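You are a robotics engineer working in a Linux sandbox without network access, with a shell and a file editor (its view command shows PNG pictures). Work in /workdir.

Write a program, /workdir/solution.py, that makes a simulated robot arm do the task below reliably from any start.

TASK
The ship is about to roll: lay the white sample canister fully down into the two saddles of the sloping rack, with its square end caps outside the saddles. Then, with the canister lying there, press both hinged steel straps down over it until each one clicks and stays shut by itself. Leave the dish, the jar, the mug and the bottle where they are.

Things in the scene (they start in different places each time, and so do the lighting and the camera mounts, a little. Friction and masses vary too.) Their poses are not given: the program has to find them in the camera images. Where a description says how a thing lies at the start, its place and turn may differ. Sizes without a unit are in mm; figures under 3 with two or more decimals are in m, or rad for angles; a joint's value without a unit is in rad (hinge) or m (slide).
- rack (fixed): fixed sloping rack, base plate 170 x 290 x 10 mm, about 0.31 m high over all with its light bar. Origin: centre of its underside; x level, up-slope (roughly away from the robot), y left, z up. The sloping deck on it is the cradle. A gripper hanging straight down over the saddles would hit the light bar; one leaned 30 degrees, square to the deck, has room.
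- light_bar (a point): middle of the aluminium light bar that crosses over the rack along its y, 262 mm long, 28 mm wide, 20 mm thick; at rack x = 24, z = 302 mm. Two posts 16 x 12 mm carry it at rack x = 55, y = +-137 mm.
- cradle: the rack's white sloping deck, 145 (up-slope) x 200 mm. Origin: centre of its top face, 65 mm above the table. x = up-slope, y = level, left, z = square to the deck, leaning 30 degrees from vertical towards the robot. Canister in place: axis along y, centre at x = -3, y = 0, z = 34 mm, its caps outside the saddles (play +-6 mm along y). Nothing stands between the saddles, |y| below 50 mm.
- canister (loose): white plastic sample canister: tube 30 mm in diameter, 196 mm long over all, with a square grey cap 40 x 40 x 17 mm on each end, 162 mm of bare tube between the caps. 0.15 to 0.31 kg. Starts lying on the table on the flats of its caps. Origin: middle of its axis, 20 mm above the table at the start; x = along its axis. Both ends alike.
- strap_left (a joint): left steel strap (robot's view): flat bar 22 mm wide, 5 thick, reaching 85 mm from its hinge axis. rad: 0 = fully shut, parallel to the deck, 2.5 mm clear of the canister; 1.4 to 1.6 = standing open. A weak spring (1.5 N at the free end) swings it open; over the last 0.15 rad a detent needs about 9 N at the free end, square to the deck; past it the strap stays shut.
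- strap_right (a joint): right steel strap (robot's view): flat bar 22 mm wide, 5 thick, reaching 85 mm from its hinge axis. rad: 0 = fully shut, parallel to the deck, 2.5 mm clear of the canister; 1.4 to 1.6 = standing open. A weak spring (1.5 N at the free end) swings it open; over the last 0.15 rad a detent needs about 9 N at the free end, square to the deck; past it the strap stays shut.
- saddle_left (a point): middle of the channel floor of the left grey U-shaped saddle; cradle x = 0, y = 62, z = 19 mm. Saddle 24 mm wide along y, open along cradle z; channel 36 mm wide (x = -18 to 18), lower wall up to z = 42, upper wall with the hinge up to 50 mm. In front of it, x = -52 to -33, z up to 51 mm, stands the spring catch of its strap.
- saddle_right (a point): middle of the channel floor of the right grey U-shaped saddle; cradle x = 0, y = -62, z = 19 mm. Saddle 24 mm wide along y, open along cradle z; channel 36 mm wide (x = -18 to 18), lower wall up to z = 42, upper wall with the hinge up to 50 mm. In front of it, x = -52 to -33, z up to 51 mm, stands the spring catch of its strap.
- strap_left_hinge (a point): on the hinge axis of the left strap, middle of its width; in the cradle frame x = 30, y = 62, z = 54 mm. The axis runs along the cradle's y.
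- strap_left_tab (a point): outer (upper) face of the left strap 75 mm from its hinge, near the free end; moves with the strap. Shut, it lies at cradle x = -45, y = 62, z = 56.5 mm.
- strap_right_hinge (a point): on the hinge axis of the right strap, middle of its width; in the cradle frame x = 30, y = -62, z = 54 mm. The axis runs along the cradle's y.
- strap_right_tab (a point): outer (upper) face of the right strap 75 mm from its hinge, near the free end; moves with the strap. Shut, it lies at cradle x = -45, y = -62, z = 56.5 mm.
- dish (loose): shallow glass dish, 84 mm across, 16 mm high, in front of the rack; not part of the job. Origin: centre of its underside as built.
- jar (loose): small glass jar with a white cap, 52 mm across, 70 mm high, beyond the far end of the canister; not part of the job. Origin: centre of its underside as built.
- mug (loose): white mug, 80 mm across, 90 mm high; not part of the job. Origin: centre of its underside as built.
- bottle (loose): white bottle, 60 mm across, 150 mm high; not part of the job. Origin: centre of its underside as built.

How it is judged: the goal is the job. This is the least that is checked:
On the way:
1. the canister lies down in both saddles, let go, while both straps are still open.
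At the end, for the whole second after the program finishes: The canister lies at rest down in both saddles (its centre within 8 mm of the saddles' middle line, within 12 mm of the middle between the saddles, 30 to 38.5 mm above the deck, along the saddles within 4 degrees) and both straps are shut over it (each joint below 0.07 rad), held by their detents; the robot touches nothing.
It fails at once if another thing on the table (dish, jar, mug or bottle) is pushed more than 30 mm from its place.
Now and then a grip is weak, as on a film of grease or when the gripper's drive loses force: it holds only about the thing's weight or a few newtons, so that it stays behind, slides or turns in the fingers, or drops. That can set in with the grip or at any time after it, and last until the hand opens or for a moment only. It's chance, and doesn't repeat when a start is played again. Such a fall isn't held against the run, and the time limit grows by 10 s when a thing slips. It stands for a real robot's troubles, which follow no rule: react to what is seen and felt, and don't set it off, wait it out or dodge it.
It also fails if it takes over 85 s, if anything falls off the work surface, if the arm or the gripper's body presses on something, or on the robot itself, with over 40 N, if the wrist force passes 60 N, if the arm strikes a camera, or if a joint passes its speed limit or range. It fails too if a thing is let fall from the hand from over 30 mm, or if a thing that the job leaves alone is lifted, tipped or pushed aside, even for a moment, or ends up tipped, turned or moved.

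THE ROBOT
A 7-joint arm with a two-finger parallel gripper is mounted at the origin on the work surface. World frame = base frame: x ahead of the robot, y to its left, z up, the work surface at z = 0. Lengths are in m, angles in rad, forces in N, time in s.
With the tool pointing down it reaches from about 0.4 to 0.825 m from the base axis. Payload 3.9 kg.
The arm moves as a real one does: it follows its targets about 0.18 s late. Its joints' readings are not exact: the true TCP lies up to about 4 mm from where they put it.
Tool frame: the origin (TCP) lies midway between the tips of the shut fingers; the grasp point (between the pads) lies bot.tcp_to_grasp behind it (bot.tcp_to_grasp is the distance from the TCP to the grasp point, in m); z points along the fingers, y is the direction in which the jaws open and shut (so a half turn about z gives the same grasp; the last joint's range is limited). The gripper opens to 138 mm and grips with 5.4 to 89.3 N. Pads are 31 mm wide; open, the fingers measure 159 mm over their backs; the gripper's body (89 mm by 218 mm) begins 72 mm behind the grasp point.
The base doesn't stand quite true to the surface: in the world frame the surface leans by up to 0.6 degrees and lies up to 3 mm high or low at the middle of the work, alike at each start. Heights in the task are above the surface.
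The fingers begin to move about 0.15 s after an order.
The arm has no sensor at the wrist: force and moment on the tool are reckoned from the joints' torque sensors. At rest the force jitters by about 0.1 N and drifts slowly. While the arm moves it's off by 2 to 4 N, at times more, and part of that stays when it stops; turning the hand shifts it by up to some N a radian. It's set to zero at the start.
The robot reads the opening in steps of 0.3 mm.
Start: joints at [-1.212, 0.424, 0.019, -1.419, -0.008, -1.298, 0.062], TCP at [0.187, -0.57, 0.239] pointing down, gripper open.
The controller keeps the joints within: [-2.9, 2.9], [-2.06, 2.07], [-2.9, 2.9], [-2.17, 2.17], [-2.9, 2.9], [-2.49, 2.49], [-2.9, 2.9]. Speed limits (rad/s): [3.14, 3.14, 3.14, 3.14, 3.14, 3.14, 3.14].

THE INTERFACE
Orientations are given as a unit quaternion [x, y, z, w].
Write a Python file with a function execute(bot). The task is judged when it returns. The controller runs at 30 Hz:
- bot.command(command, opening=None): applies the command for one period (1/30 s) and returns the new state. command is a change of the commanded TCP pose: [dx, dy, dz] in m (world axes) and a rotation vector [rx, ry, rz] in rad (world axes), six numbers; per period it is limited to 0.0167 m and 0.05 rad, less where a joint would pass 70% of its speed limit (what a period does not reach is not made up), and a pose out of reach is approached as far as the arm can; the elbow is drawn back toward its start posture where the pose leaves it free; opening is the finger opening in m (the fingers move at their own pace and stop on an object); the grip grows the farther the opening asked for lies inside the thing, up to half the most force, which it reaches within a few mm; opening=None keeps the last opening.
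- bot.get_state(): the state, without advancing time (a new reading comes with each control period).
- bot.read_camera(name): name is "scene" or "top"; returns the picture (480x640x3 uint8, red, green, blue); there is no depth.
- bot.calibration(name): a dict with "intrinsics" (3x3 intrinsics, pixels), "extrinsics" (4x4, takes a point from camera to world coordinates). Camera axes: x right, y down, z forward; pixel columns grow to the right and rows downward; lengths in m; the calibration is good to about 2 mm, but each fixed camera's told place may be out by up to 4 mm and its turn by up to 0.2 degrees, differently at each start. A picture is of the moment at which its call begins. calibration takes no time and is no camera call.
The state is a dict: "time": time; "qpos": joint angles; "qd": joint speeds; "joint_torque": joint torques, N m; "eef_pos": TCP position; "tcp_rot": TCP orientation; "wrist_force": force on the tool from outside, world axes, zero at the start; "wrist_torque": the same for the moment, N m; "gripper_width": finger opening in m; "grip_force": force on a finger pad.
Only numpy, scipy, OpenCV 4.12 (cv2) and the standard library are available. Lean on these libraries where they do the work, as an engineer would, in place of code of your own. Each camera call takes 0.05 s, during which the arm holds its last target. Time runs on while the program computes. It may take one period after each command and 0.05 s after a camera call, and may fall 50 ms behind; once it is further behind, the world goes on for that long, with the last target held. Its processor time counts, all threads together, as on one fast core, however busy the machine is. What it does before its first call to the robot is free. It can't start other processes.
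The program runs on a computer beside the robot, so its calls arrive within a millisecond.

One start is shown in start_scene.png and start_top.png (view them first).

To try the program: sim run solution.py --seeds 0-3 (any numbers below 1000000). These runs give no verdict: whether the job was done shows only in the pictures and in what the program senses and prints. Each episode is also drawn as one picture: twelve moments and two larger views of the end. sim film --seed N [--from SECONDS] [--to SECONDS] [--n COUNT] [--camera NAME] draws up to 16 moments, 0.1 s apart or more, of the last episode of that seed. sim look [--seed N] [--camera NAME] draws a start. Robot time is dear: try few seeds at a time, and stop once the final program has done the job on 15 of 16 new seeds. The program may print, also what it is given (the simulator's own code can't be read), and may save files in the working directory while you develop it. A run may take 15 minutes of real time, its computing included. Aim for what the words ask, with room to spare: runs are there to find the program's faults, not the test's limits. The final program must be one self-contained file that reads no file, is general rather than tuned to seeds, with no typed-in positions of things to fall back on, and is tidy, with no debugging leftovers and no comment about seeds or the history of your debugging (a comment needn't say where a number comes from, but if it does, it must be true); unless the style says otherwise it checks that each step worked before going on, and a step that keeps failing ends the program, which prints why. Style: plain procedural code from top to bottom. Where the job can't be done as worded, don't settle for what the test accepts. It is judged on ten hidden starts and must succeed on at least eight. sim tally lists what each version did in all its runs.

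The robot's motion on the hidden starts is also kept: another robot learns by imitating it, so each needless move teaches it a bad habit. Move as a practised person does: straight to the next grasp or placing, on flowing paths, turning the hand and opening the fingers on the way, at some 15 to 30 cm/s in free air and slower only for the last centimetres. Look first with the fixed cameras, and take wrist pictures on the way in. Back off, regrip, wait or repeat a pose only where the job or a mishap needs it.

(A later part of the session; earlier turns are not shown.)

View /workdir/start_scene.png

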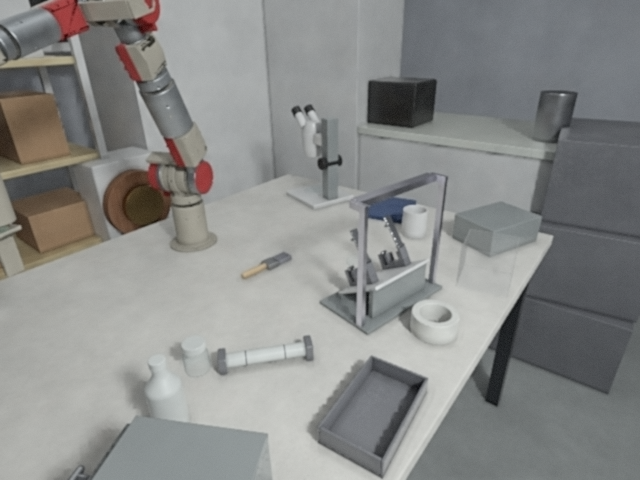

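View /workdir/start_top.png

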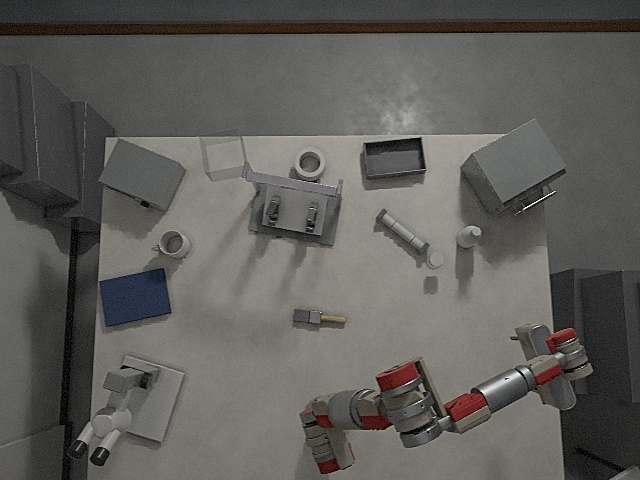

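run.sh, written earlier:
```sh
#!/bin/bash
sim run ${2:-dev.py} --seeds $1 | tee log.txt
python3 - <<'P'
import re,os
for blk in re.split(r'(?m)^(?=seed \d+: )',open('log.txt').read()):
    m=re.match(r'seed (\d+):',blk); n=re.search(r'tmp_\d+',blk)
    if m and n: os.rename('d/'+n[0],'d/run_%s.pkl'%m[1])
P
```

```bash
cd /workdir && cat solution.py | head -500
```

```bash
cd /workdir && sed -n '501,1000p' solution.py; cat f_swing.py; cat dev.py; cat run.sh
```

```bash
cd /workdir && sim tally; ls -t pics | head; sim film --seed 8 --camera top --from 3 --to 18 --n 16
```

```text
"""Lay the canister into the rack's saddles and press both straps shut.

Edge models of the rack and the canister are fitted to the two fixed cameras. The grasp and the paths
are chosen against a clearance model of the hand and wrist. Above the saddles the held canister is
measured against the rack, which cancels the errors of cameras, arm and grip. Both straps are then
shut in one stroke, a fingertip on each.
"""
import itertools

import cv2
import numpy as np
from scipy.interpolate import BSpline
from scipy.ndimage import maximum_filter
from scipy.optimize import least_squares
from scipy.spatial.transform import Rotation

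cv2.setNumThreads(1)


class GiveUp(Exception):
    """A step has failed for good; the message says why."""


# ---------------------------------------------------------------- geometry

DARK, METAL, WHITE = -1, 0, 1
UP = np.array([0.0, 0.0, 1.0])


def pose(p=(0, 0, 0), rotvec=(0, 0, 0)):
    T = np.eye(4)
    T[:3, :3] = cv2.Rodrigues(np.array(rotvec, float))[0]
    T[:3, 3] = p
    return T


def apply(T, points):
    return np.asarray(points) @ T[:3, :3].T + T[:3, 3]


def unit(v):
    return v / (np.linalg.norm(v, axis=-1, keepdims=True) + 1e-12)


def wrap(angle):
    return (angle + np.pi) % (2 * np.pi) - np.pi


def heading(T):
    return np.arctan2(T[1, 0], T[0, 0])


def bearing(point):
    return np.arctan2(point[1], point[0])


def box(x, y, z, tone=METAL, frame=np.eye(4)):
    """A box from its limits in mm: (pose of its centre, half sizes, tone)."""
    limits = np.sort(np.array([x, y, z], float), axis=1) / 1000
    return frame @ pose(limits.mean(1)), (limits[:, 1] - limits[:, 0]) / 2, tone


def placed(T, boxes):
    return [(T @ B, half, tone) for B, half, tone in boxes]


# The rack, in its own frame.
CRADLE = pose((0, 0, 0.065), (0, -np.pi / 6, 0))
RACK = [box((-85, 85), (-145, 145), (0, 10), DARK),
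        box((48, 56), (-96, 96), (10, 80), DARK),
        box((-72.5, 72.5), (-100, 100), (-7, 0), WHITE, CRADLE),
        box((11, 37), (-131, 131), (296, 311))]
STRAP_ROOM = []     # where the open straps and their hooks may stand
for side in (1, -1):
    post, saddle = (side * 131, side * 143), (side * 50, side * 74)
    RACK += [box((47, 63), post, (10, 310)),
             box((15, 47), post, (297, 310)),
             box((-52, 18), saddle, (0, 19), DARK, CRADLE),
             box((18, 35), saddle, (0, 50), DARK, CRADLE),
             box((-26, -18), saddle, (19, 42), DARK, CRADLE),
             box((-52, -33), saddle, (19, 51), DARK, CRADLE)]
    STRAP_ROOM += [box((20, 35), (side * 51, side * 73), (50, 110), METAL, CRADLE),
                   box((9, 35), (side * 51, side * 73), (115, 139), METAL, CRADLE)]
DISH_ROOM = box((-230, -110), (-90, 90), (16, 16))      # the glass dish stands somewhere in front
LIGHT_BAR = box((10, 38), (-131, 131), (292, 312))      # a little larger than its bright outline
SEAT = np.array([-0.003, 0, 0.034])     # the canister's centre in the cradle frame

# The canister, in its own frame.
CAPS = [box((81 * end, 98 * end), (-20, 20), (-20, 20), DARK) for end in (1, -1)]
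TUBE = box((-81, 81), (-13, 13), (-13, 13), WHITE)
RING_X = 0.0402     # two thin dark rings go round the tube

# Round things: radius and height, from bottom to top.
BOTTLE = ([(0.03, z) for z in np.linspace(0.01, 0.1, 6)]
          + [(0.021, 0.112), (0.012, 0.124), (0.012, 0.136), (0.014, 0.15)])
MUG = [(0.04, z) for z in np.linspace(0.005, 0.09, 5)]
JAR = [(0.026, 0.05), (0.026, 0.07)]

# The arm.
SHOULDER = np.array([0, 0, 0.234])
UPPER_ARM, FOREARM, WRIST_TO_TCP = 0.502, 0.406, 0.343
FOLDED = 0.44       # shoulder to wrist with the elbow at its limit; nearer in, the elbow has to swing aside
WRIST_CORE = [box((0, 0), (10, 70), (0, 0)), box((-250, 0), (41, 50), (0, 0))]      # x along the forearm
WRIST_RADIUS = 0.042


def strap(side, angle):
    hinge = CRADLE @ pose((0.03, side * 0.062, 0.054), (0, angle, 0))
    return box((-85, -15), (-11, 11), (-2.5, 2.5), METAL, hinge)


def hand_boxes(opening):
    """In the tool frame: fingers, their slides, the body, the lump on its side, the last link."""
    gap = opening * 500
    return [box((-15.5, 15.5), (gap, gap + 8), (-83, 0)),
            box((-15.5, 15.5), (-gap, -gap - 8), (-83, 0)),
            box((-20, 20), (-gap - 35, gap + 35), (-97, -83)),
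            box((-27, 27), (-109, 109), (-203, -95)),
            box((-62, -27), (-13, 13), (-125, -90)),
            box((-26, 26), (-26, 26), (-343, -203))]


# ---------------------------------------------------------------- vision

# Shares of the canister's edges found where they should be: beyond doubt, the least that is
# trusted on the table, and the least that is trusted in the rack, whose own edges are discounted.
SURE_FIT, LEAST_FIT, RACK_FIT = 0.5, 0.42, 0.28


def take_pictures(bot, frames=1):
    """Both cameras' views: brightness, and the calibration."""
    views = []
    for name in ("scene", "top"):
        grey = np.mean([bot.read_camera(name).mean(2) for _ in range(frames)], axis=0)
        cal = bot.calibration(name)
        views.append({"image": grey.astype(np.float32),
                      "K": np.array(cal["intrinsics"]), "pose": np.array(cal["extrinsics"])})
    return views


def project(view, points):
    q = (points - view["pose"][:3, 3]) @ view["pose"][:3, :3] @ view["K"].T
    return q[..., :2] / q[..., 2:]


def sample(image, uv):
    return cv2.remap(image, uv.astype(np.float32), None, cv2.INTER_LINEAR, borderMode=cv2.BORDER_REPLICATE)


def first_hit(eye, points, boxes):
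    """Along each ray from the eye through a point: how far beyond the point a box is met, and its tone."""
    reach = np.linalg.norm(points - eye, axis=1)
    rays = (points - eye) / reach[:, None]
    nearest, tones = np.full(len(points), np.inf), np.full(len(points), WHITE)
    for B, half, tone in boxes:
        origin, d = (eye - B[:3, 3]) @ B[:3, :3], rays @ B[:3, :3] + 1e-12
        a, b = (-half - origin) / d, (half - origin) / d
        enter = np.minimum(a, b).max(1)
        hit = (enter < np.maximum(a, b).min(1)) & (enter < nearest)
        nearest[hit], tones[hit] = enter[hit], tone
    return nearest - reach, tones


def outline(view, boxes, others, spacing):
    """Visible points on the boxes' outlines. A row: point, tangent, outward direction, kind.

    Kind +1: brighter outside, -1: darker outside, 0: either, 2: a thin dark line."""
    eye, rows = view["pose"][:3, 3], []
    for B, half, tone in boxes:
        local_eye = (eye - B[:3, 3]) @ B[:3, :3]
        for axis, signs in itertools.product(range(3), itertools.product((-1, 1), repeat=2)):
            corner = np.array(signs[:axis] + (0,) + signs[axis:])
            if np.sum(local_eye * corner > half) != 1:
                continue
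            count = max(1, round(2 * half[axis] / spacing))
            along = (np.arange(count) + 0.5 - count / 2) / count * (2 * half[axis] - 0.008)
            middle, tangent, out = apply(B, corner * half), B[:3, axis], B[:3, :3] @ corner
            rows += [np.r_[middle + s * tangent, tangent, out, tone] for s in along]
    rows = np.array(rows)
    across = unit(np.cross(rows[:, :3] - eye, rows[:, 3:6]))
    rows[:, 6:9] = across * np.sign(np.sum(across * rows[:, 6:9], axis=1))[:, None]
    beyond, behind = first_hit(eye, rows[:, :3] + 0.003 * rows[:, 6:9], boxes + others)
    inside = rows[:, 9].copy()
    rows[:, 9] = np.where(inside * behind == 0, 0, np.sign(behind - inside))
    return rows[(beyond > -0.008) & (behind != inside)]


def rack_edges(view, T):
    return outline(view, placed(T, RACK), placed(T, STRAP_ROOM), 0.012)


def canister_edges(view, T, others):
    eye = view["pose"][:3, 3]
    caps = placed(T, CAPS)
    rings = []
    for x in (-RING_X, RING_X):
        centre = apply(T, (x, 0, 0))
        sideways = unit(np.cross(T[:3, 0], eye - centre))
        facing = np.cross(sideways, T[:3, 0])
        for a in (-0.6, -0.2, 0.2, 0.6):
            radial = np.cos(a) * facing + np.sin(a) * sideways
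            rings.append(np.r_[centre + 0.015 * radial, np.cross(T[:3, 0], radial), T[:3, 0], 2])
        for s, end in itertools.product((-1, 1), (0.5, 0.9, 1.3, 1.7)):
            rings.append(np.r_[apply(T, (x * end, 0, 0)) + 0.015 * s * sideways, T[:3, 0], s * sideways, 0])
    rings = np.array(rings)
    return np.vstack([outline(view, caps, placed(T, [TUBE]) + others, 0.006),
                      rings[first_hit(eye, rings[:, :3], caps + others)[0] > 0]])


def edge_strengths(view, rows, radius):
    """Looks across each model edge, in quarter pixels up to the radius, for an edge in the picture.

    Returns the model's pixels, the normals there, and the contrast and strength (0..1) at each step."""
    uv = project(view, rows[:, :3])
    tangent = unit(project(view, rows[:, :3] + 0.001 * rows[:, 3:6]) - uv)
    normal = tangent[:, ::-1] * (1, -1)
    out = project(view, rows[:, :3] + 0.001 * rows[:, 6:9]) - uv
    normal *= np.where(np.sum(normal * out, axis=1) < 0, -1, 1)[:, None]
    line = uv[:, None] + np.arange(-radius - 1.5, radius + 1.6, 0.25)[:, None] * normal[:, None]
    kind = rows[:, 9:]

    def contrast_in(image):
        profile = np.mean([sample(image, line + s * tangent[:, None]) for s in (-1, 0, 1)], axis=0)
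        profile /= profile.mean(1, keepdims=True) + 20
        slope = profile[:, 9:-3] - profile[:, 3:-9]
        groove = np.minimum(profile[:, 12:], profile[:, :-12]) - profile[:, 6:-6]
        return np.maximum(np.select([kind == 2, kind == 0], [2 * groove, np.abs(slope)], kind * slope), 0)

    contrast = contrast_in(view["image"])
    if "background" in view:        # edges that were there before belong to something else
        contrast = np.maximum(contrast - 0.8 * contrast_in(view["background"]), 0)
    return uv, normal, contrast, contrast ** 2 / (contrast ** 2 + 0.1 ** 2)


def match_edges(view, rows, radius):
    """For each model edge, the picture's edge: its pixel, the normal, its strength."""
    uv, normal, contrast, strength = edge_strengths(view, rows, radius)
    steps, each = np.arange(-radius, radius + 0.1, 0.25), np.arange(len(rows))
    offsets = np.zeros(len(rows))
    if radius > 3:      # a wide search first votes on the shift of the whole outline
        shifts = np.array([s for s in itertools.product(range(-radius, radius + 1), repeat=2)
                           if np.hypot(*s) <= radius])
        index = np.rint((shifts @ normal.T + radius) * 4).astype(int)
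        offsets = normal @ shifts[np.sqrt(contrast * strength)[each, index].sum(1).argmax()]
    best = np.argmax(contrast * np.exp(-0.5 * ((steps - offsets[:, None]) / min(radius, 2)) ** 2), axis=1)
    inside = (best > 0) & (best < len(steps) - 1)
    return uv + steps[best, None] * normal, normal, strength[each, best] * inside


def fit_edges(views, edges, T, spread, slack, radii):
    """Moves the model at pose T until its edges lie on those of both pictures.

    spread: how far the pose may be out (shift and turn, own axes). slack: the same for each camera's place.
    Returns the pose, each camera's shift, and each view's share of edges found in place."""
    local = []
    for view in views:
        rows = edges(view, T)
        rows[:, :3] -= T[:3, 3]
        rows[:, :9] = (rows[:, :9].reshape(-1, 3) @ T[:3, :3]).reshape(-1, 9)
        local.append(rows)
    scale = np.r_[spread, np.repeat(slack, 3)]

    def seen_from(x, i):
        p = x * scale
        return pose(-p[6 + 3 * i:9 + 3 * i]) @ T @ pose(p[:3], p[3:6])

    def match(x, radius):
        found = []
        for i, rows in enumerate(local):
            if len(rows):
                S = seen_from(x, i)
                moved = np.c_[(rows[:, :9].reshape(-1, 3) @ S[:3, :3].T).reshape(-1, 9), rows[:, 9]]
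                moved[:, :3] += S[:3, 3]
                found.append((i, *match_edges(views[i], moved, radius)))
        return found

    def gaps(x, found):
        return [np.sum((project(views[i], apply(seen_from(x, i), local[i][:, :3])) - uv) * normal, axis=1)
                for i, uv, normal, _ in found]

    def residuals(x, found, width):
        parts = [np.sqrt(f[3]) * width * np.arctan(gap / width) for gap, f in zip(gaps(x, found), found)]
        return np.concatenate(parts + [x])

    x = np.zeros(12)
    for radius in radii:
        x = least_squares(residuals, x, args=(match(x, radius), min(radius / 2, 2)), method="lm", max_nfev=40).x
    found, shares = match(x, 2), np.zeros(2)
    for gap, (i, _, _, strength) in zip(gaps(x, found), found):
        shares[i] = np.sum(strength * (np.abs(gap) < 0.9)) / max(len(gap), 24)
    p = x * scale
    return T @ pose(p[:3], p[3:6]), p[6:].reshape(2, 3), shares


CELL = 0.004
GRID = np.stack(np.meshgrid(np.arange(0.2, 0.95, CELL), np.arange(-0.62, 0.62, CELL), indexing="ij"), -1)


def plan_view_slopes(view, height, knee):
    """Brightness slopes, softly limited beyond the knee, of the picture laid onto a level plane."""
    plan = sample(view["image"], project(view, np.dstack([GRID, np.full(GRID.shape[:2], height)])))
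    slopes = np.dstack(np.gradient(cv2.GaussianBlur(np.log(plan + 20), None, 0.7)))
    return slopes / np.hypot(np.linalg.norm(slopes, axis=2, keepdims=True), knee)


def search_table(view, layers, yaws, count, allowed=True, knee=0.04):
    """The best places and turns for a pattern: layers of (height, rows of x, y and the way it gets brighter)."""
    total = np.zeros((len(yaws),) + GRID.shape[:2], np.float32)
    for height, rows in layers:
        slopes = plan_view_slopes(view, height, knee).astype(np.float32)
        pad = int(np.linalg.norm(rows[:, :2], axis=1).max() / CELL) + 2
        slopes = cv2.copyMakeBorder(slopes, pad, pad, pad, pad, cv2.BORDER_CONSTANT)
        for k, yaw in enumerate(yaws):
            turn = pose(rotvec=(0, 0, yaw))[:2, :2]
            cells = np.rint(rows[:, :2] @ turn.T / CELL).astype(int) + pad
            template = np.zeros((2 * pad + 1, 2 * pad + 1, 2), np.float32)
            np.add.at(template, tuple(cells.T), rows[:, 2:] @ turn.T)
            total[k] += cv2.matchTemplate(slopes, template, cv2.TM_CCORR)
    best, turn = total.max(0) * allowed, total.argmax(0)
    peaks = np.argwhere(best == maximum_filter(best, 9))
    peaks = peaks[np.argsort(-best[tuple(peaks.T)])[:count]]
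    return [(*GRID[i, j], yaws[turn[i, j]]) for i, j in peaks]


def off_rack(rack):
    """Which cells of the grid lie clear of the rack's base plate."""
    return np.any(np.abs((GRID - rack[:2, 3]) @ rack[:2, :2]) > (0.095, 0.155), axis=2)


def rectangle(x, y, tone):
    """Pattern rows for a dark or white rectangle, limits in mm."""
    rows = [(u, v, 0, s * tone) for u in np.arange(x[0] + 2, x[1], 4) for v, s in zip(y, (1, -1))]
    rows += [(u, v, s * tone, 0) for v in np.arange(y[0] + 2, y[1], 4) for u, s in zip(x, (1, -1))]
    return np.array(rows, float) * (0.001, 0.001, 1, 1)


def find_round(views, profile, spots):
    """The spot at which the outline of an upright round thing fits best, and its score."""
    score = np.ones(len(spots))
    for view in views:
        smooth = cv2.GaussianBlur(np.log(view["image"] + 20), None, 1.0)
        slope = cv2.Sobel(smooth, -1, 1, 0) + 1j * cv2.Sobel(smooth, -1, 0, 1)
        grain = slope ** 2 / (np.abs(slope) ** 2 + 0.06 ** 2)
        sideways = unit(np.cross(UP, view["pose"][:3, 3] - spots))
        facing = np.cross(sideways, UP)
        rim = [profile[-1][0] * (np.cos(a) * facing + np.sin(a) * sideways) + (0, 0, profile[-1][1])
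               for a in np.linspace(0, 2 * np.pi, 13)]
        flanks = [[s * radius * sideways + (0, 0, z) for radius, z in profile] for s in (1, -1)]
        total = []
        for line in [rim] + flanks:
            uv = project(view, spots + np.array(line))
            along = np.diff(uv[..., 0] + 1j * uv[..., 1], axis=0)
            u, v = np.clip(np.rint((uv[1:] + uv[:-1]) / 2), 0, (639, 479)).astype(int).transpose(2, 0, 1)
            total.append(-np.real(grain[v, u] * np.conj(along) / along))
        score *= np.maximum(np.vstack(total).mean(0), 0) + 0.05
    return spots[score.argmax()], score.max()


def find_rack(bot):
    """The rack's pose, the shift of each camera that makes both agree on it, and the views so corrected."""
    saddles = np.vstack([rectangle((-60, 20), (y - 12, y + 12), DARK) for y in (62, -62)])
    layers = [(0.01, rectangle((-85, 85), (-145, 145), DARK)),
              (0.045, rectangle((-63, 63), (-100, 100), WHITE)), (0.07, saddles)]
    for _ in range(3):
        views = take_pictures(bot, frames=2)
        for x, y, yaw in search_table(views[1], layers, np.radians(np.arange(-30, 31, 3)), 6):
            rack, shifts, shares = fit_edges(views, rack_edges, pose((x, y, 0), (0, 0, yaw)),
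                                             (0.02, 0.02, 0.003, 0.004, 0.004, 0.05), (0.003, 0.0045),
                                             (9, 5, 3, 2, 2))
            if shares[0] > 0.33 and shares[1] > 0.5:
                for view, shift in zip(views, shifts):
                    view["pose"][:3, 3] += shift
                return rack, shifts, views
    raise GiveUp("the rack was not found in the pictures")


def slide_canister(views, guess, others, reach):
    """Shifts a guess, up to `reach` along each of its axes, to where both pictures show most of its edges."""
    grid = np.stack(np.meshgrid(*(np.arange(-r, r + 1e-6, 0.002) for r in reach)), -1).reshape(-1, 3)
    votes = -0.04 * np.sum((grid / reach) ** 2, axis=1)
    for view in views:
        rows = canister_edges(view, guess, others)
        if len(rows):
            uv, normal, _, strength = edge_strengths(view, rows, 16)
            rates = [np.sum((project(view, rows[:, :3] + 0.001 * axis) - uv) * normal, axis=1) / 0.001
                     for axis in guess[:3, :3].T]
            index = np.clip(np.rint((grid @ rates + 16) * 4), 0, 128).astype(int)
            votes += strength[np.arange(len(rows)), index].sum(1) / max(len(rows), 20)
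    return guess @ pose(grid[votes.argmax()]), votes.max()


def fit_canister(views, guesses, others, reach, turns):
    """The canister's pose near the best of some guesses, and how well it fits (0..1).

    others: boxes that may hide it. reach, turns: how far a guess may be out along and about its axes."""
    T, _ = max((slide_canister(views, guess, others, reach) for guess in guesses), key=lambda slid: slid[1])
    T, _, shares = fit_edges(views, lambda view, T: canister_edges(view, T, others), T,
                             np.r_[np.array(reach) / 2, turns], (0.0007, 0.0007), (3, 2, 2))
    return T, shares.mean()


def find_canister(views, rack, others, on_rack=False):
    """The best fitting pose of the canister, lying on the table or caught somewhere on the rack, and its fit."""
    caps = [rectangle((-98, -81), (-20, 20), DARK), rectangle((81, 98), (-20, 20), DARK)]
    rings = [(x * RING_X + CELL * s, y * CELL, s, 0) for x in (-1, 1) for s in (-1, 1) for y in range(-3, 4)]
    pattern = np.vstack(caps + [rings, rectangle((-81, 81), (-15, 15), WHITE) * (1, 1, 0.4, 0.3)])
    if on_rack:
        heights, count, reach, turns = (0.04, 0.08, 0.12), 3, (0.016, 0.016, 0.022), (0.3, 0.1, 0.1)
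        leans = list(itertools.product((0, 0.5, -0.5), (0, 0.18, -0.18), [0]))
        allowed = np.linalg.norm(GRID - rack[:2, 3], axis=2) < 0.25
    else:
        heights, count, reach, turns = (0.02,), 4, (0.008, 0.008, 0.004), (0.002, 0.005, 0.05)
        leans, allowed = [(0, 0, 0)], off_rack(rack)
    fits, yaws = [], np.radians(np.arange(0, 180, 4))
    for z in rack[2, 3] + np.array(heights):
        for x, y, yaw in search_table(views[1], [(z + 0.012, pattern)], yaws, count, allowed):
            guesses = [pose((x, y, z), yaw * UP) @ pose(rotvec=lean) for lean in leans]
            fits.append(fit_canister(views, guesses, others, reach, turns))
    return max(fits, key=lambda fit: fit[1])


def find_bystanders(views, rack, canister):
    """Points on the surfaces of the bottle, the mug and the jar. In doubt, a jar is put at both ends."""
    spots = np.c_[GRID.reshape(-1, 2), np.full(GRID.size // 2, rack[2, 3])]
    near = spots[off_rack(rack).ravel() & (np.abs(spots[:, 0] - 0.56) < 0.2)]
    found = [(profile, find_round(views, profile, near)[0]) for profile in (BOTTLE, MUG)]
    local = apply(np.linalg.inv(canister), spots)[:, :2]
    ends = [find_round(views, JAR, spots[np.all(np.abs(local - (x, 0)) < (0.012, 0.028), axis=1)])
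            for x in (-0.137, 0.137)]
    found += [(JAR, foot) for foot, score in ends if score > 0.7 * max(end[1] for end in ends) - 0.04]
    return np.array([foot + np.interp(z, *np.array(profile).T[::-1]) * np.array([np.cos(a), np.sin(a), 0]) + z * UP
                     for profile, foot in found for z in np.arange(profile[-1][1], 0, -0.02)
                     for a in np.arange(10) * np.pi / 5])


def find_bin(views, rack):
    """Points on the clear bin at the far left of the bench. From above, its walls are faintly dark bands."""
    square = rectangle((-62, 62), (-62, 62), DARK)
    outer = square[(square[:, 2] < 0) | (square[:, 3] < 0)]         # the two walls seen from outside
    table = rack[2, 3]
    layers = [(table, np.vstack([outer, outer * (-1, -1, 1, 1)])), (table + 0.12, outer * (1, 1, -1, -1))]
    far_left = np.all((GRID > (0.75, 0.16)) & (GRID < (0.95, 0.45)), axis=2)
    x, y, yaw = search_table(views[1], layers, np.radians(np.arange(-45, 46, 6)), 1, far_left, knee=0.012)[0]
    return surface_points(placed(pose((x, y, table), yaw * UP), [box((-66, 66), (-66, 66), (0, 122))]), 0.02)


def strap_evidence(view, rack, side, angle):
    """The share of a strap's edges that the picture shows where they would be at this angle."""
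    rows = outline(view, placed(rack, [strap(side, angle)]), [], 0.004)
    rows = rows[first_hit(view["pose"][:3, 3], rows[:, :3], placed(rack, RACK))[0] > -0.003]
    if len(rows) < 6:
        return 0.0
    uv, _, strength = match_edges(view, rows, 2)
    return np.mean(strength * (np.linalg.norm(uv - project(view, rows[:, :3]), axis=1) < 1.1))


# ---------------------------------------------------------------- planning
# A hand pose is six numbers: the TCP, the tilt from pointing down (about x and y), and the turn.

MARGIN = 0.035          # room wanted on the way
GRASP_MARGIN = 0.025    # room wanted at a grasp
GRASP_OPENING = 0.056
CENTRAL = (0, 0.008, -0.008, 0.016, -0.016)     # shifts of the grasp from the canister's middle
OFF_CENTRE = (0.03, -0.03, 0.042, -0.042, 0.054, -0.054)


def hand_frames(poses):
    poses = np.atleast_2d(poses)
    frames = np.tile(np.eye(4), (len(poses), 1, 1))
    turn = Rotation.from_rotvec(poses[:, 3:] * (1, 1, 0)) * Rotation.from_rotvec(poses[:, 5:] * UP)
    frames[:, :3, :3] = turn.as_matrix() * (1, -1, -1)
    frames[:, :3, 3] = poses[:, :3]
    return frames


def hand_pose(T, near=None):
    """The six numbers of a tool frame; the turn is the one nearest to `near`, or to the TCP's bearing."""
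    axis = np.cross(UP, -T[:3, 2])
    tilt = unit(axis) * np.arctan2(np.linalg.norm(axis), -T[2, 2])
    x = pose(rotvec=-tilt)[:3, :3] @ T[:3, 0]
    near = bearing(T[:, 3]) if near is None else near
    return np.r_[T[:3, 3], tilt[:2], near + wrap(np.arctan2(x[1], x[0]) - near)]


def wrist_centres(poses):
    return hand_frames(poses)[:, :3] @ (0, 0, -WRIST_TO_TCP, 1)


def moved(hand, offset):
    return hand + np.r_[offset, 0, 0, 0]


def surface_points(boxes, spacing=0.014):
    points = []
    for B, half, _ in boxes:
        axes = [np.linspace(-h, h, max(2, int(2 * h / spacing) + 1)) for h in half]
        grid = np.array(list(itertools.product(*axes)))
        on_edge = np.isclose(np.abs(grid), half).sum(1) >= 2
        points.append(apply(B, grid[on_edge | (np.arange(len(grid)) % 7 == 0)]))
    return np.vstack(points)
```

```text


def distance_to_boxes(frames, boxes, points):
    """For each frame, the least distance (negative inside) from the boxes that move with it to the points."""
    turns = frames[:, :3, :3].transpose(2, 0, 1).astype(np.float32)
    local = turns @ points.T.astype(np.float32) - np.sum(turns * frames[:, :3, 3], axis=2, dtype=np.float32)[..., None]
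    least = np.full(len(frames), np.inf)
    for B, half, _ in boxes:
        beyond = np.abs(local - B[:3, 3, None, None].astype(np.float32)) - half[:, None, None].astype(np.float32)
        distance = np.sqrt(np.sum(np.maximum(beyond, 0) ** 2, axis=0)) + np.minimum(beyond.max(0), 0)
        least = np.minimum(least, distance.min(1))
    return least


def clearances(scene, poses, opening, grip=None):
    """A row for each pose: the room left for the hand, the wrist, the arm's stretch and the held canister."""
    frames, points = hand_frames(poses), scene["points"]
    hand = distance_to_boxes(frames, hand_boxes(opening), points)
    load = np.ones(len(frames)) if grip is None else distance_to_boxes(frames @ grip, CAPS + [TUBE], points)
    wrist = wrist_centres(poses)
    stretch = np.linalg.norm(wrist - SHOULDER, axis=1)
    out = unit(wrist - SHOULDER)
    left = unit(np.cross(UP, out))
    bend = np.clip((stretch ** 2 + FOREARM ** 2 - UPPER_ARM ** 2) / (2 * stretch * FOREARM), -1, 1)[:, None]
    forearm = bend * out - np.sqrt(1 - bend ** 2) * np.cross(out, left)
    hinge = unit(np.cross(forearm, frames[:, :3, 2]) + 0.05 * left)
    frames[:, :3] = np.stack([forearm, hinge, np.cross(forearm, hinge), wrist], axis=2)
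    housing = distance_to_boxes(frames, WRIST_CORE, points[points[:, 2] > 0.25]) - WRIST_RADIUS
    return np.c_[hand, housing, np.minimum(stretch - FOLDED + 0.04, 0.895 - stretch) / 2, load]


def spline(controls, count):
    """Poses along a smooth curve from the first control pose to the last, drawn toward the others."""
    degree = min(3, len(controls) - 1)
    knots = np.r_[[0] * degree, np.linspace(0, 1, len(controls) - degree + 1), [1] * degree]
    return BSpline(knots, np.array(controls), degree)(np.linspace(0, 1, count))


def travel(poses):
    """Distance along a path; a turn of one radian counts as 0.2 m."""
    steps = np.diff(poses, axis=0) * (1, 1, 1, 0.2, 0.2, 0.2)
    return np.r_[0, np.cumsum(np.linalg.norm(steps, axis=1))]


def plan_path(scene, head, tail, opening, grip=None):
    """Control poses of a short, clear curve: the head's, three free ones, the tail's. Also the room it lacks."""
    a, b = head[-1], tail[0]
    basis = spline(np.eye(len(head) + 3 + len(tail)), 36)
    free = basis[:, len(head):len(head) + 3]
    # Near its ends the path can't have more room than the fixed parts there allow.
    first, last = (clearances(scene, ends, opening, grip).min(0) - 0.002 for ends in (head[:2], tail[-2:]))
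    weight = np.clip(free.sum(1) * 1.3 - 0.3, 0, 1)[:, None]
    at_ends = np.minimum(np.where(np.arange(36)[:, None] < 18, first, last), MARGIN)
    needed = weight * MARGIN + (1 - weight) * at_ends
    scale = np.array([1, 1, 1, 0.2, 0.2, 0.12])
    steps = np.kron(np.diff(np.eye(5), axis=0)[:, 1:4], np.diag(scale))

    def controls(x):
        return np.vstack([head, x.reshape(3, 6), tail])

    def lack(poses):
        return np.maximum(needed - clearances(scene, poses, opening, grip), 0)

    def residuals(x):
        chords = np.diff(np.vstack([a, x.reshape(3, 6), b]), axis=0) * scale
        return np.r_[chords.ravel(), 12 * lack(basis @ controls(x)).ravel()]

    def jacobian(x):
        poses = basis @ controls(x)
        short = lack(poses) > 0
        slopes, rows = np.zeros((36, 4, 6)), short.any(1)
        if rows.any():
            nudged = poses[rows, None] + np.vstack([np.zeros(6), 0.001 * np.eye(6)])
            room = clearances(scene, nudged.reshape(-1, 6), opening, grip).reshape(-1, 7, 4)
            slopes[rows] = (room[:, :1] - room[:, 1:]).transpose(0, 2, 1) / 0.001
        return np.vstack([steps, 12 * np.einsum("sc,sk,skj->skcj", free, short, slopes).reshape(-1, 18)])

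    # First guesses: straight, or round the front of the rack after swinging wide of its side.
    line = np.linspace(a, b, 5)[1:4]
    guesses = [line]
    outer = 0 if a[0] > b[0] else 2
    beside = np.sign((a, None, b)[outer][1] - scene["rack"][1, 3])
    for front, wide in itertools.product((0.12, 0.22), (0, 0.1, 0.2)):
        guess = line.copy()
        guess[:, 0] = np.minimum(guess[:, 0], scene["rack"][0, 3] - front)
        guess[:, 2] = np.maximum(guess[:, 2], 0.18)
        if wide:
            guess[outer] = moved((a, None, b)[outer], (0, beside * wide, 0.04))
            guess[1, 1] = guess[outer, 1]
        guesses.append(guess)
    lowest = np.tile([-np.inf, -np.inf, min(a[2], b[2]) - 0.001, -np.inf, -np.inf, -np.inf], 3)
    best = (None, np.inf)
    for guess in sorted(guesses, key=lambda g: np.sum(residuals(g.ravel()) ** 2))[:3]:
        x = least_squares(residuals, guess.ravel(), jacobian, bounds=(lowest, np.inf), x_scale=np.tile(1 / scale, 3),
                          max_nfev=15, ftol=0.003).x
        best = min(best, (list(controls(x)), lack(basis @ controls(x)).max()), key=lambda found: found[1])
        if best[1] < 0.006:
            break
    return best


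def holding(grip, centre, turn, lean=0.0):
    """The hand pose that holds the canister level at a point, the tool's x toward `turn`.

    lean: of the hand about the canister's axis, as a rotation vector."""
    axis = grip[:3, 0] * np.sign(grip[0, 0])
    fingers = unit(UP - axis * axis[2])
    T = pose(rotvec=lean * np.ones(3)) @ pose(rotvec=turn * UP) @ np.diag([1, -1, -1, 1])
    T[:3, :3] = T[:3, :3] @ np.array([axis, np.cross(fingers, axis), fingers])
    T[:3, 3] = centre - T[:3, :3] @ grip[:3, 3]
    return hand_pose(T)


def seat_lean(rack):
    """As much lean, for room at the light bar and the straps, as the elbow allows."""
    seat = apply(rack @ CRADLE, SEAT)
    for degrees in range(37, 27, -1):
        lean = np.radians(degrees)
        wrist = seat + (WRIST_TO_TCP - 0.01) * rack[:3, :3] @ (-np.sin(lean), 0, np.cos(lean))
        if np.linalg.norm(wrist - SHOULDER) > (0.41 if degrees > 30 else 0.36):
            break
    return lean


def way_in(scene, grip, way):
    """Hand poses with the canister: entering the rack, above the saddles for a look, over the channel, seated.

    way: +-1, the side of the rack that the tool's x points to."""
    rack, poses = scene["rack"], []
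    for x, z, less_lean in ((-0.055, 0.12, 0.2), (-0.01, 0.086, 0.04), (-0.001, 0.076, 0), (-0.001, SEAT[2], 0)):
        poses.append(holding(grip, apply(rack @ CRADLE, (x, 0, z)), heading(rack) + way * np.pi / 2,
                             (less_lean - scene["lean"]) * rack[:3, 1]))
    return poses


def room_in_rack(scene, grip, way):
    """The hand's clearance as it lowers the canister into the saddles."""
    frames = hand_frames(spline(way_in(scene, grip, way)[2:], 4))
    return distance_to_boxes(frames, hand_boxes(0.045), scene["points"]).min()


def plan_grasp(scene, canister, now, shifts):
    """The best grasp across the tube, at one of the shifts from its middle.

    Returns the hand pose, the canister's pose in the tool frame, the way round for the rack, and the room."""
    along = canister[:3, 0]
    up = unit(UP - along * along[2])
    height = canister[2, 3] - scene["rack"][2, 3]
    grasps = []
    for flip, shift, tilt in itertools.product((1, -1), shifts, np.radians(np.arange(-42, 43, 7))):
        # The lower fingertip must stay above the table, so a tilted grasp there is less deep.
        depth = min(scene["grasp_depth"], (height - 0.002 - 0.033 * abs(np.sin(tilt))) / np.cos(tilt))
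        z = pose(rotvec=along * tilt)[:3, :3] @ -up
        T = pose(canister[:3, 3] + flip * shift * along + depth * z)
        T[:3, :3] = np.c_[flip * along, np.cross(z, flip * along), z]
        hand = hand_pose(T)
        if depth < 0.006 or abs(hand[5] - bearing(hand)) > 2.5:
            continue
        for way in (1, -1):
            turn = heading(scene["rack"]) + way * np.pi / 2
            if abs(turn - bearing(scene["rack"][:, 3])) < 1.8:
                turning = 0.25 * max(abs(hand[5] - now[5]) - 1.5, 0) + 0.15 * abs(turn - hand[5])
                cost = turning + abs(tilt) + 15 * abs(shift)
                grasps.append((cost, hand, np.linalg.inv(T) @ canister, way))
    low, high = (clearances(scene, [way_out(g[1])[k] for g in grasps], GRASP_OPENING) for k in (0, 1))
    rooms = np.minimum(low, high)[:, :2].min(1)
    best = np.argmin([g[0] for g in grasps] + 80 * np.maximum(GRASP_MARGIN - rooms, 0)
                     + 20 * np.maximum(GRASP_MARGIN - low[:, 2], 0))
    return (*grasps[best][1:], rooms[best])


def plan_set_down(scene, grip, now):
    """The hand pose that lays the canister down near where it first lay, with room for a central grasp."""
    first = scene["first_pose"]
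    scene = dict(scene, points=np.vstack([scene["points"], surface_points(placed(scene["rack"], [DISH_ROOM]))]))
    offsets = np.array([(x, y, 0, 0, 0, 0) for x in np.arange(-5, 1) * 0.02 for y in np.arange(-6, 7) * 0.02])
    hand = min((holding(grip, first[:3, 3], heading(first) + flip) for flip in (0, np.pi)),
               key=lambda hand: abs(hand[5] - now[5]))
    central = holding(pose((0, 0, -scene["grasp_depth"])), first[:3, 3], hand[5])
    room = np.min([clearances(scene, moved(hand, z * UP) + offsets, GRASP_OPENING, grip).min(1) for z in (0, 0.05)]
                  + [clearances(scene, central + offsets, GRASP_OPENING).min(1)], axis=0)
    return hand + offsets[np.argmin(np.linalg.norm(offsets, axis=1) + 20 * np.maximum(0.03 - room, 0))]


def way_out(hand):
    """Control poses that lead from a grasp back along the fingers, over the jar's height."""
    back = -hand_frames(hand)[0, :3, 2]
    return [hand, moved(hand, 0.05 * back), moved(hand, 0.1 * back)]


def way_up(scene, hand, grip):
    """The way out with the canister, edging along its axis away from whatever stands close."""
    along = hand_frames(hand)[0, :3, 0]
    options = [[moved(p, edge * k * along) for p, k in zip(way_out(hand), (0, 1, 1.5))] for edge in (0, 0.015, -0.015)]
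    rooms = [min(clearances(scene, spline(option, 5)[1:], 0.03, grip)[:, [0, 1, 3]].min(), MARGIN) for option in options]
    return options[np.argmax(rooms)]


def survey(bot):
    """Looks at the table: the scene (rack, obstacles, camera corrections) and the canister's pose."""
    rack, shifts, views = find_rack(bot)
    canister, fit = find_canister(views, rack, placed(rack, RACK))
    if fit < LEAST_FIT:
        raise GiveUp("the canister was not found in the pictures")
    points = [surface_points(placed(rack, RACK + STRAP_ROOM + [LIGHT_BAR])), find_bystanders(views, rack, canister)]
    if canister[0, 3] > 0.55 and canister[1, 3] > 0:        # else the hand comes nowhere near the bin
        points.append(find_bin(views, rack))
    scene = {"rack": rack, "shifts": shifts, "points": np.vstack(points), "lean": seat_lean(rack),
             "first_pose": canister, "first_views": views, "grasp_depth": bot.tcp_to_grasp}
    scene["open_straps"] = {side: max((strap_evidence(views[0], rack, side, angle), angle)
                                      for angle in np.arange(1.34, 1.68, 0.03)) for side in (1, -1)}
    in_rack = np.array([room_in_rack(scene, pose((-shift, 0, -bot.tcp_to_grasp)), 1) for shift in CENTRAL])
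    scene["placeable"] = np.array(CENTRAL)[in_rack >= min(0.006, in_rack.max())]
    return scene, canister


# ---------------------------------------------------------------- motion

PERIOD = 1 / 30
LAG = 5             # periods by which the arm follows its target
SQUEEZE = 0.015     # the opening asked for to grip the tube with full force
START = np.array([0.187, -0.57, 0.239, 0, 0, -1.255])      # the controller's target at the start


def measured(arm):
    state = arm["state"]
    return hand_pose(pose(state["eef_pos"], Rotation.from_quat(state["tcp_rot"]).as_rotvec()), arm["target"][5])


def force(arm):
    return np.array(arm["state"]["wrist_force"])


def has_tube(arm):
    return 0.024 < arm["state"]["gripper_width"] < 0.036


def step(arm, hand, opening=None):
    """One period toward a hand pose. Commands are changes, so the target is kept track of."""
    was, to = hand_frames([arm["target"], hand])
    shift, turn = to[:3, 3] - was[:3, 3], Rotation.from_matrix(to[:3, :3] @ was[:3, :3].T).as_rotvec()
    share = min(1, 0.016 / (np.linalg.norm(shift) + 1e-9), 0.049 / (np.linalg.norm(turn) + 1e-9))
    arm["state"] = arm["bot"].command(share * np.r_[shift, turn], opening)
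    arm["target"] = arm["target"] + share * (hand - arm["target"])


def hold(arm, periods, opening=None):
    for _ in range(periods):
        step(arm, arm["target"], opening)


def come_to_rest(arm):
    """Waits for the TCP to stand still. If that is off target, the controller dropped some motion on the way."""
    for period in range(25):
        before = measured(arm)
        hold(arm, 1)
        if period >= 3 and np.linalg.norm((measured(arm) - before)[:3]) < 0.00035:
            break
    if np.linalg.norm((measured(arm) - arm["target"])[:3]) > 0.006:
        arm["target"] = measured(arm)


def timed(controls, speed, first_speed=0.03, last_speed=0.03):
    """A pose for each period along the curve: slower in bends, while the elbow swings, and near the ends."""
    poses = spline(controls, 200)
    s = travel(poses) + np.arange(200) * 1e-9
    direction = np.gradient(poses[:, :3], s, axis=0)
    bend = np.linalg.norm(np.gradient(direction, s, axis=0), axis=1)
    stretch = np.linalg.norm(wrist_centres(poses) - SHOULDER, axis=1)
    swinging = np.abs(np.gradient(stretch, s)) * (stretch < FOLDED + 0.005)
    v = np.min([np.full(200, speed), 0.04 / (swinging + 1e-6), np.sqrt(0.8 / (bend + 1e-6)),
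                first_speed + 4 * s, last_speed + 3 * (s[-1] - s)], axis=0)
    v = np.sqrt(np.min(v ** 2 + 2 * 0.7 * np.abs(s[:, None] - s), axis=1))
    t = np.r_[0, np.cumsum(np.diff(s) * 2 / (v[1:] + v[:-1]))]
    along = np.interp(np.arange(PERIOD, t[-1] + PERIOD, PERIOD), t, s)
    return np.array([np.interp(along, s, column) for column in poses.T]).T


def move(arm, poses, opening=None, loaded=False, guard=16):
    """Follows the poses; False if it stopped because the canister left the hand or something was bumped.

    opening: for the fingers, or a function that gives it."""
    loads = []
    for k, hand in enumerate(poses):
        stride = hand - arm["target"]
        step(arm, hand, opening() if callable(opening) else opening)
        loads.append(np.r_[force(arm), arm["state"]["wrist_torque"]])
        if loaded and not has_tube(arm):
            report(arm, "the canister has slipped out of the fingers")
            for share in (0.8, 0.6, 0.4, 0.2):
                step(arm, arm["target"] + share * stride)
            return False
        jolt = loads[-1] - np.median(loads[-30:], axis=0)
        if np.linalg.norm(jolt[:3]) > guard:
            report(arm, "bumped into something: backing off")
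            arm["bump"] = (hand_frames(measured(arm))[0], jolt)
            s = travel(poses)
            behind = poses[np.searchsorted(s, s[max(k - LAG, 0)] - 0.02)]
            for _ in range(LAG + 6):
                step(arm, behind)
            return False
    return True


def lower(arm, direction, distance, slow_from):
    """Lowers the canister until it meets something, giving way to side forces; returns how far the hand went."""
    start, rest, gone = arm["target"], force(arm), 0
    while gone < distance + 0.003 and has_tube(arm):
        felt = force(arm) - rest
        against = -felt @ direction
        if against > (6 if gone > slow_from else 9):
            step(arm, moved(arm["target"], direction * ((measured(arm) - arm["target"])[:3] @ direction - 0.001)))
            break
        if against < 3:
            rest = rest + 0.05 * felt      # the reading drifts as the arm moves
        sideways = felt + against * direction
        advance = (0.017 if gone > slow_from else 0.038) * PERIOD
        gone += advance
        step(arm, moved(arm["target"], advance * direction + 0.00005 * (sideways - np.clip(sideways, -4, 4))))
    return (measured(arm) - start)[:3] @ direction


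def set_fingers(arm, opening):
    """Orders an opening and waits until the fingers have stopped."""
    hold(arm, 6, opening)
    for _ in range(30):
        before = arm["state"]["gripper_width"]
        hold(arm, 1)
        if abs(arm["state"]["gripper_width"] - before) < 0.0005:
            break


# ---------------------------------------------------------------- the job

SPEED = 0.29


def report(arm, text):
    print(f"{arm['state']['time']:5.1f} s  {text}")


def look(arm, scene):
    """Fresh views, and the boxes that may hide the canister in them."""
    views = take_pictures(arm["bot"])
    for view, shift in zip(views, scene["shifts"]):
        view["pose"][:3, 3] += shift
    hold(arm, 1)
    hand = placed(hand_frames(measured(arm))[0], hand_boxes(arm["state"]["gripper_width"]))
    return views, hand + placed(scene["rack"], RACK + STRAP_ROOM)


def against_rack(views, scene):
    """The views, with the empty rack as their background."""
    return [dict(view, background=first["image"]) for view, first in zip(views, scene["first_views"])]


def clear_path(scene, head, tail, opening, grip=None):
    controls, lack = plan_path(scene, head, tail, opening, grip)
    if lack > 0.025:
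        raise GiveUp("there is no clear path for the hand")
    return controls


def leaving(arm, scene):
    """The first control poses of a path from here: back along the fingers if the hand is low or in the rack."""
    here = arm["target"]
    cramped = clearances(scene, here, GRASP_OPENING)[0, 0] < 0.03 and here[2] < 0.17
    return way_out(here) if cramped or here[2] < 0.06 else [here]


def note_bump(arm, scene):
    """If the hand's body came down on something, adds that to the obstacles; the moment tells which end."""
    tool, jolt = arm.pop("bump")
    lever = -(jolt[3:] @ tool[:3, 0]) / np.linalg.norm(jolt[:3])
    if abs(lever) > 0.04:
        under = box((-27, 27), np.sign(lever) * np.array([80, 120]), (-95, -95))
        scene["points"] = np.vstack([scene["points"], surface_points(placed(tool, [under]))])


def grasp(arm, scene, hand):
    """Goes to the grasp and closes on the tube; True if it is held."""
    path = [arm["target"], hand]
    gap = (hand - arm["target"])[:3] @ hand_frames(hand)[0, :3, :3]
    astride = np.all(np.abs(gap) < (0.08, 0.008, 0.12)) and np.linalg.norm((hand - arm["target"])[3:]) < 0.1
    if not astride:
        path = clear_path(scene, leaving(arm, scene), way_out(hand)[::-1], GRASP_OPENING)
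    if not move(arm, timed(path, SPEED), GRASP_OPENING):
        note_bump(arm, scene)
        return False
    come_to_rest(arm)
    if np.linalg.norm((hand - arm["target"])[:3]) > 0.001:
        move(arm, timed([arm["target"], hand], SPEED))
        come_to_rest(arm)
    set_fingers(arm, SQUEEZE)
    if has_tube(arm) and arm["state"]["grip_force"] < 20:
        report(arm, "the grip is weak: gripping again")
        set_fingers(arm, 0.042)
        set_fingers(arm, SQUEEZE)
    if not has_tube(arm):
        report(arm, "the fingers did not close on the tube")
    return has_tube(arm)


def set_down(arm, scene, grip, head, sure=True):
    """Lays the held canister on the table where it is easy to grasp; returns where it should be lying.

    If it is not sure how the canister hangs in the fingers, the hand feels its way down from higher up."""
    hand = plan_set_down(scene, grip, arm["target"])
    doubt = 0.012 if sure else 0.07
    tail = [moved(hand, (height + doubt) * UP) for height in (0.09, 0.045, 0)]
    if move(arm, timed(clear_path(scene, head, tail, 0.03, grip), SPEED), loaded=True):
        lower(arm, -UP, doubt + 0.006, doubt - 0.008)
    elif has_tube(arm):
        raise GiveUp("the canister can't be put down")
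    return hand_frames(hand)[0] @ grip


def measure_grip(arm, scene, grip):
    """The canister's pose in the tool frame, as the cameras see it; None if they can't make it out."""
    views, others = look(arm, scene)
    tool = hand_frames(measured(arm))[0]
    views = against_rack(views, scene)
    found, fit = fit_canister(views, [tool @ grip], others, (0.014, 0.01, 0.01), (0.02, 0.008, 0.006))
    if fit < 0.42:      # it may have slid along the pads or swung about the jaws
        pads = pose((0, 0, -scene["grasp_depth"]))
        guesses = [tool @ pads @ pose(rotvec=(0, swing, 0)) @ pose((slide, 0, 0)) @ np.linalg.inv(pads) @ grip
                   for slide in (0, 0.028, -0.028) for swing in np.arange(-7, 8) * 0.13]
        shifted = fit_canister(views, guesses, others, (0.014, 0.008, 0.012), (0.1, 0.1, 0.01))
        if shifted[1] > fit + 0.06:
            found, fit = shifted
    shift = 1000 * (np.linalg.inv(tool @ grip) @ found)[:3, 3]
    report(arm, f"the held canister is seen {np.linalg.norm(shift):.0f} mm from where expected (fit {fit:.2f})")
    return np.linalg.inv(tool) @ found if fit > RACK_FIT else None


def insert(arm, scene, grip, way):
    """From above the saddles, lays the canister into them, or back on the table if it no longer fits.

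    Returns where it should be lying now."""
    normal = (scene["rack"] @ CRADLE)[:3, 2]
    for _ in range(3):
        come_to_rest(arm)
        seen = measure_grip(arm, scene, grip)
        grip = grip if seen is None else seen
        above, seated = way_in(scene, grip, way)[2:]
        if seen is None or abs(grip[2, 0]) > 0.25 or room_in_rack(scene, grip, way) < -0.006:
            report(arm, "the canister has shifted in the fingers: laying it down to grasp it anew")
            break
        start = moved(above, -0.008 * normal)
        if move(arm, timed([arm["target"], moved(above, 0.005 * normal), above, start], 0.06, last_speed=0.035), loaded=True, guard=12):
            depth = (start - seated)[:3] @ normal
            if lower(arm, -normal, depth + 0.003, depth - 0.005) > depth - 0.004:
                return hand_frames(measured(arm))[0] @ grip
        if not has_tube(arm):
            return hand_frames(seated)[0] @ grip
        report(arm, "the canister did not go down into the saddles: lifting it again")
        scene["lean"] = min(scene["lean"] + 0.05, 0.7)      # more room between the hand and the straps
        move(arm, timed([arm["target"], above, way_in(scene, grip, way)[1]], 0.1), guard=40)
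    here = arm["target"]
    out = moved(here, 0.03 * normal - 0.04 * scene["rack"][:3, 0])
    return set_down(arm, scene, grip, [here, out], sure=seen is not None)


def is_seated(scene, canister):
    local = np.linalg.inv(scene["rack"] @ CRADLE) @ canister
    return np.all(np.abs(local[:3, 3] - SEAT) < (0.008, 0.011, 0.0065)) and abs(local[1, 0]) > 0.997


def locate(arm, scene, expected):
    """The canister's pose once the hand has let go of it, by choice or not."""
    set_fingers(arm, 0.048)
    in_rack = expected[2, 3] > scene["rack"][2, 3] + 0.06
    for attempt in range(4):
        views, others = look(arm, scene)
        found, fit = fit_canister(against_rack(views, scene) if in_rack else views, [expected], others,
                                  (0.008, 0.006, 0.004), (0.1, 0.006, 0.01 if in_rack else 0.04))
        if fit > (RACK_FIT if in_rack else LEAST_FIT):
            return found
        hold(arm, 10)       # it may still be tumbling
        views, others = look(arm, scene)
        found, fit = find_canister(views, scene["rack"], others)
        if fit > (SURE_FIT if attempt == 0 else LEAST_FIT):
            return found
        if attempt > 0:
            found, fit = find_canister(against_rack(views, scene), scene["rack"], others, on_rack=True)
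            if fit > LEAST_FIT:
                return found
        # The arm may be hiding it: swing it to the side.
        side = bearing(expected[:, 3]) + 0.7 * (-1) ** attempt * (-1 if expected[1, 3] > -0.1 else 1)
        aside = np.r_[0.38 * np.cos(side), 0.38 * np.sin(side), 0.27, 0, 0, arm["target"][5] - bearing(arm["target"]) + side]
        move(arm, timed(clear_path(scene, leaving(arm, scene), [aside], 0.048), SPEED, last_speed=0.1))
        hold(arm, LAG)
    raise GiveUp("the canister was lost and can't be seen any more")


def place_canister(arm, scene, canister):
    for _ in range(6):
        hand, grip, way, room = plan_grasp(scene, canister, arm["target"], scene["placeable"])
        off_centre = plan_grasp(scene, canister, arm["target"], OFF_CENTRE) if room < 0.016 else None
        cramped = off_centre is not None and off_centre[3] > room + 0.008
import pickle, numpy as np
NS={}
exec(compile(open('/workdir/solution.py').read(),'solution.py','exec'),NS)
class Spy:
    def __init__(s,b): s.b=b; s.tcp_to_grasp=b.tcp_to_grasp; s.log=[]; s.pics=[]
    def command(s,c,o=None):
        st=s.b.command(c,o); s.log.append((st,np.array(c),o)); return st
    def get_state(s): return s.b.get_state()
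    def calibration(s,n): return s.b.calibration(n)
    def read_camera(s,n):
        im=s.b.read_camera(n); s.pics.append((n,im,s.b.calibration(n),len(s.log))); return im

_g=NS['grasp']; G={'n':0}
def grasp(arm,scene,hand):
    if G['n']==0:
        P=NS['pose']; hand=NS['hand_pose'](NS['hand_frames'](hand)[0]@P((0,0,-.014))@P(rotvec=(0,.4,0))@P((0,0,.0115)))
    G['n']+=1
    return _g(arm,scene,hand)
NS['grasp']=grasp
def execute(bot):
    s=Spy(bot); keep={}; sv=NS['survey']
    def survey(b):
        r=sv(b); keep['scene'],keep['can']=r; return r
    NS['survey']=survey
    try: NS['execute'](s)
    finally:
        n='tmp_%d'%s.pics[0][1].astype(int).sum(); pickle.dump((s.log,s.pics,keep),open('/workdir/d/'+n,'wb')); print(n)
import pickle, numpy as np
NS={}
exec(compile(open('/workdir/solution.py').read(),'solution.py','exec'),NS)
class Spy:
    def __init__(s,b): s.b=b; s.tcp_to_grasp=b.tcp_to_grasp; s.log=[]; s.pics=[]
    def command(s,c,o=None):
        st=s.b.command(c,o); s.log.append((st,np.array(c),o)); return st
    def get_state(s): return s.b.get_state()
    def calibration(s,n): return s.b.calibration(n)
    def read_camera(s,n):
        im=s.b.read_camera(n); s.pics.append((n,im,s.b.calibration(n),len(s.log))); return im
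def execute(bot):
    s=Spy(bot); keep={}; sv=NS['survey']
    def survey(b):
        r=sv(b); keep['scene'],keep['can']=r; return r
    NS['survey']=survey
    try: NS['execute'](s)
    finally:
        n='tmp_%d'%s.pics[0][1].astype(int).sum(); pickle.dump((s.log,s.pics,keep),open('/workdir/d/'+n,'wb')); print(n)
#!/bin/bash
sim run ${2:-dev.py} --seeds $1 | tee log.txt
python3 - <<'P'
import re,os
for blk in re.split(r'(?m)^(?=seed \d+: )',open('log.txt').read()):
    m=re.match(r'seed (\d+):',blk); n=re.search(r'tmp_\d+',blk)
    if m and n: os.rename('d/'+n[0],'d/run_%s.pkl'%m[1])
P
```

```text
version 1, cap.py: 2 runs, on seeds 0-1; peak wrist force 1 N, highest fall 0 mm, largest shift of a thing to be left alone 0 mm
version 2, cap.py: 10 runs, on seeds 2-11; peak wrist force 1 N, highest fall 0 mm, largest shift of a thing to be left alone 0 mm
version 3, kin.py: 1 runs, on seeds 1; peak wrist force 48 N, highest fall 0 mm, largest shift of a thing to be left alone 0 mm
version 4, kin.py: 1 runs, on seeds 0; peak wrist force 2 N, highest fall 0 mm, largest shift of a thing to be left alone 0 mm
version 5, kin.py: 1 runs, on seeds 0; peak wrist force 2 N, highest fall 0 mm, largest shift of a thing to be left alone 0 mm
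version 6, cap.py: 48 runs, on seeds 0-47; peak wrist force 1 N, highest fall 0 mm, largest shift of a thing to be left alone 0 mm
version 7, dev.py: 18 runs, on seeds 2-3,5-6,17,42,45,100-107; peak wrist force 41 N, highest fall 0 mm, largest shift of a thing to be left alone 9 mm
version 8, f_nobin.py: 1 runs, on seeds 101; peak wrist force 23 N, highest fall 0 mm, largest shift of a thing to be left alone 2 mm
version 9, f_stay.py: 1 runs, on seeds 5; peak wrist force 22 N, highest fall 0 mm, largest shift of a thing to be left alone 0 mm
version 10, f_drop.py: 1 runs, on seeds 5; peak wrist force 22 N, highest fall 73 mm, largest shift of a thing to be left alone 0 mm
version 11, f_swing.py: 1 runs, on seeds 8; peak wrist force 22 N, highest fall 0 mm, largest shift of a thing to be left alone 60 mm
The program as it stands hasn't run.
part_3_5.png
part_2_8.png
film_85_8.png
film_84_5.png
film_83_5.png
film_82_101.png
film_81_101.png
film_80_107.png
film_80_106.png
film_80_105.png
picture: /workdir/pics/part_4_8.png
```

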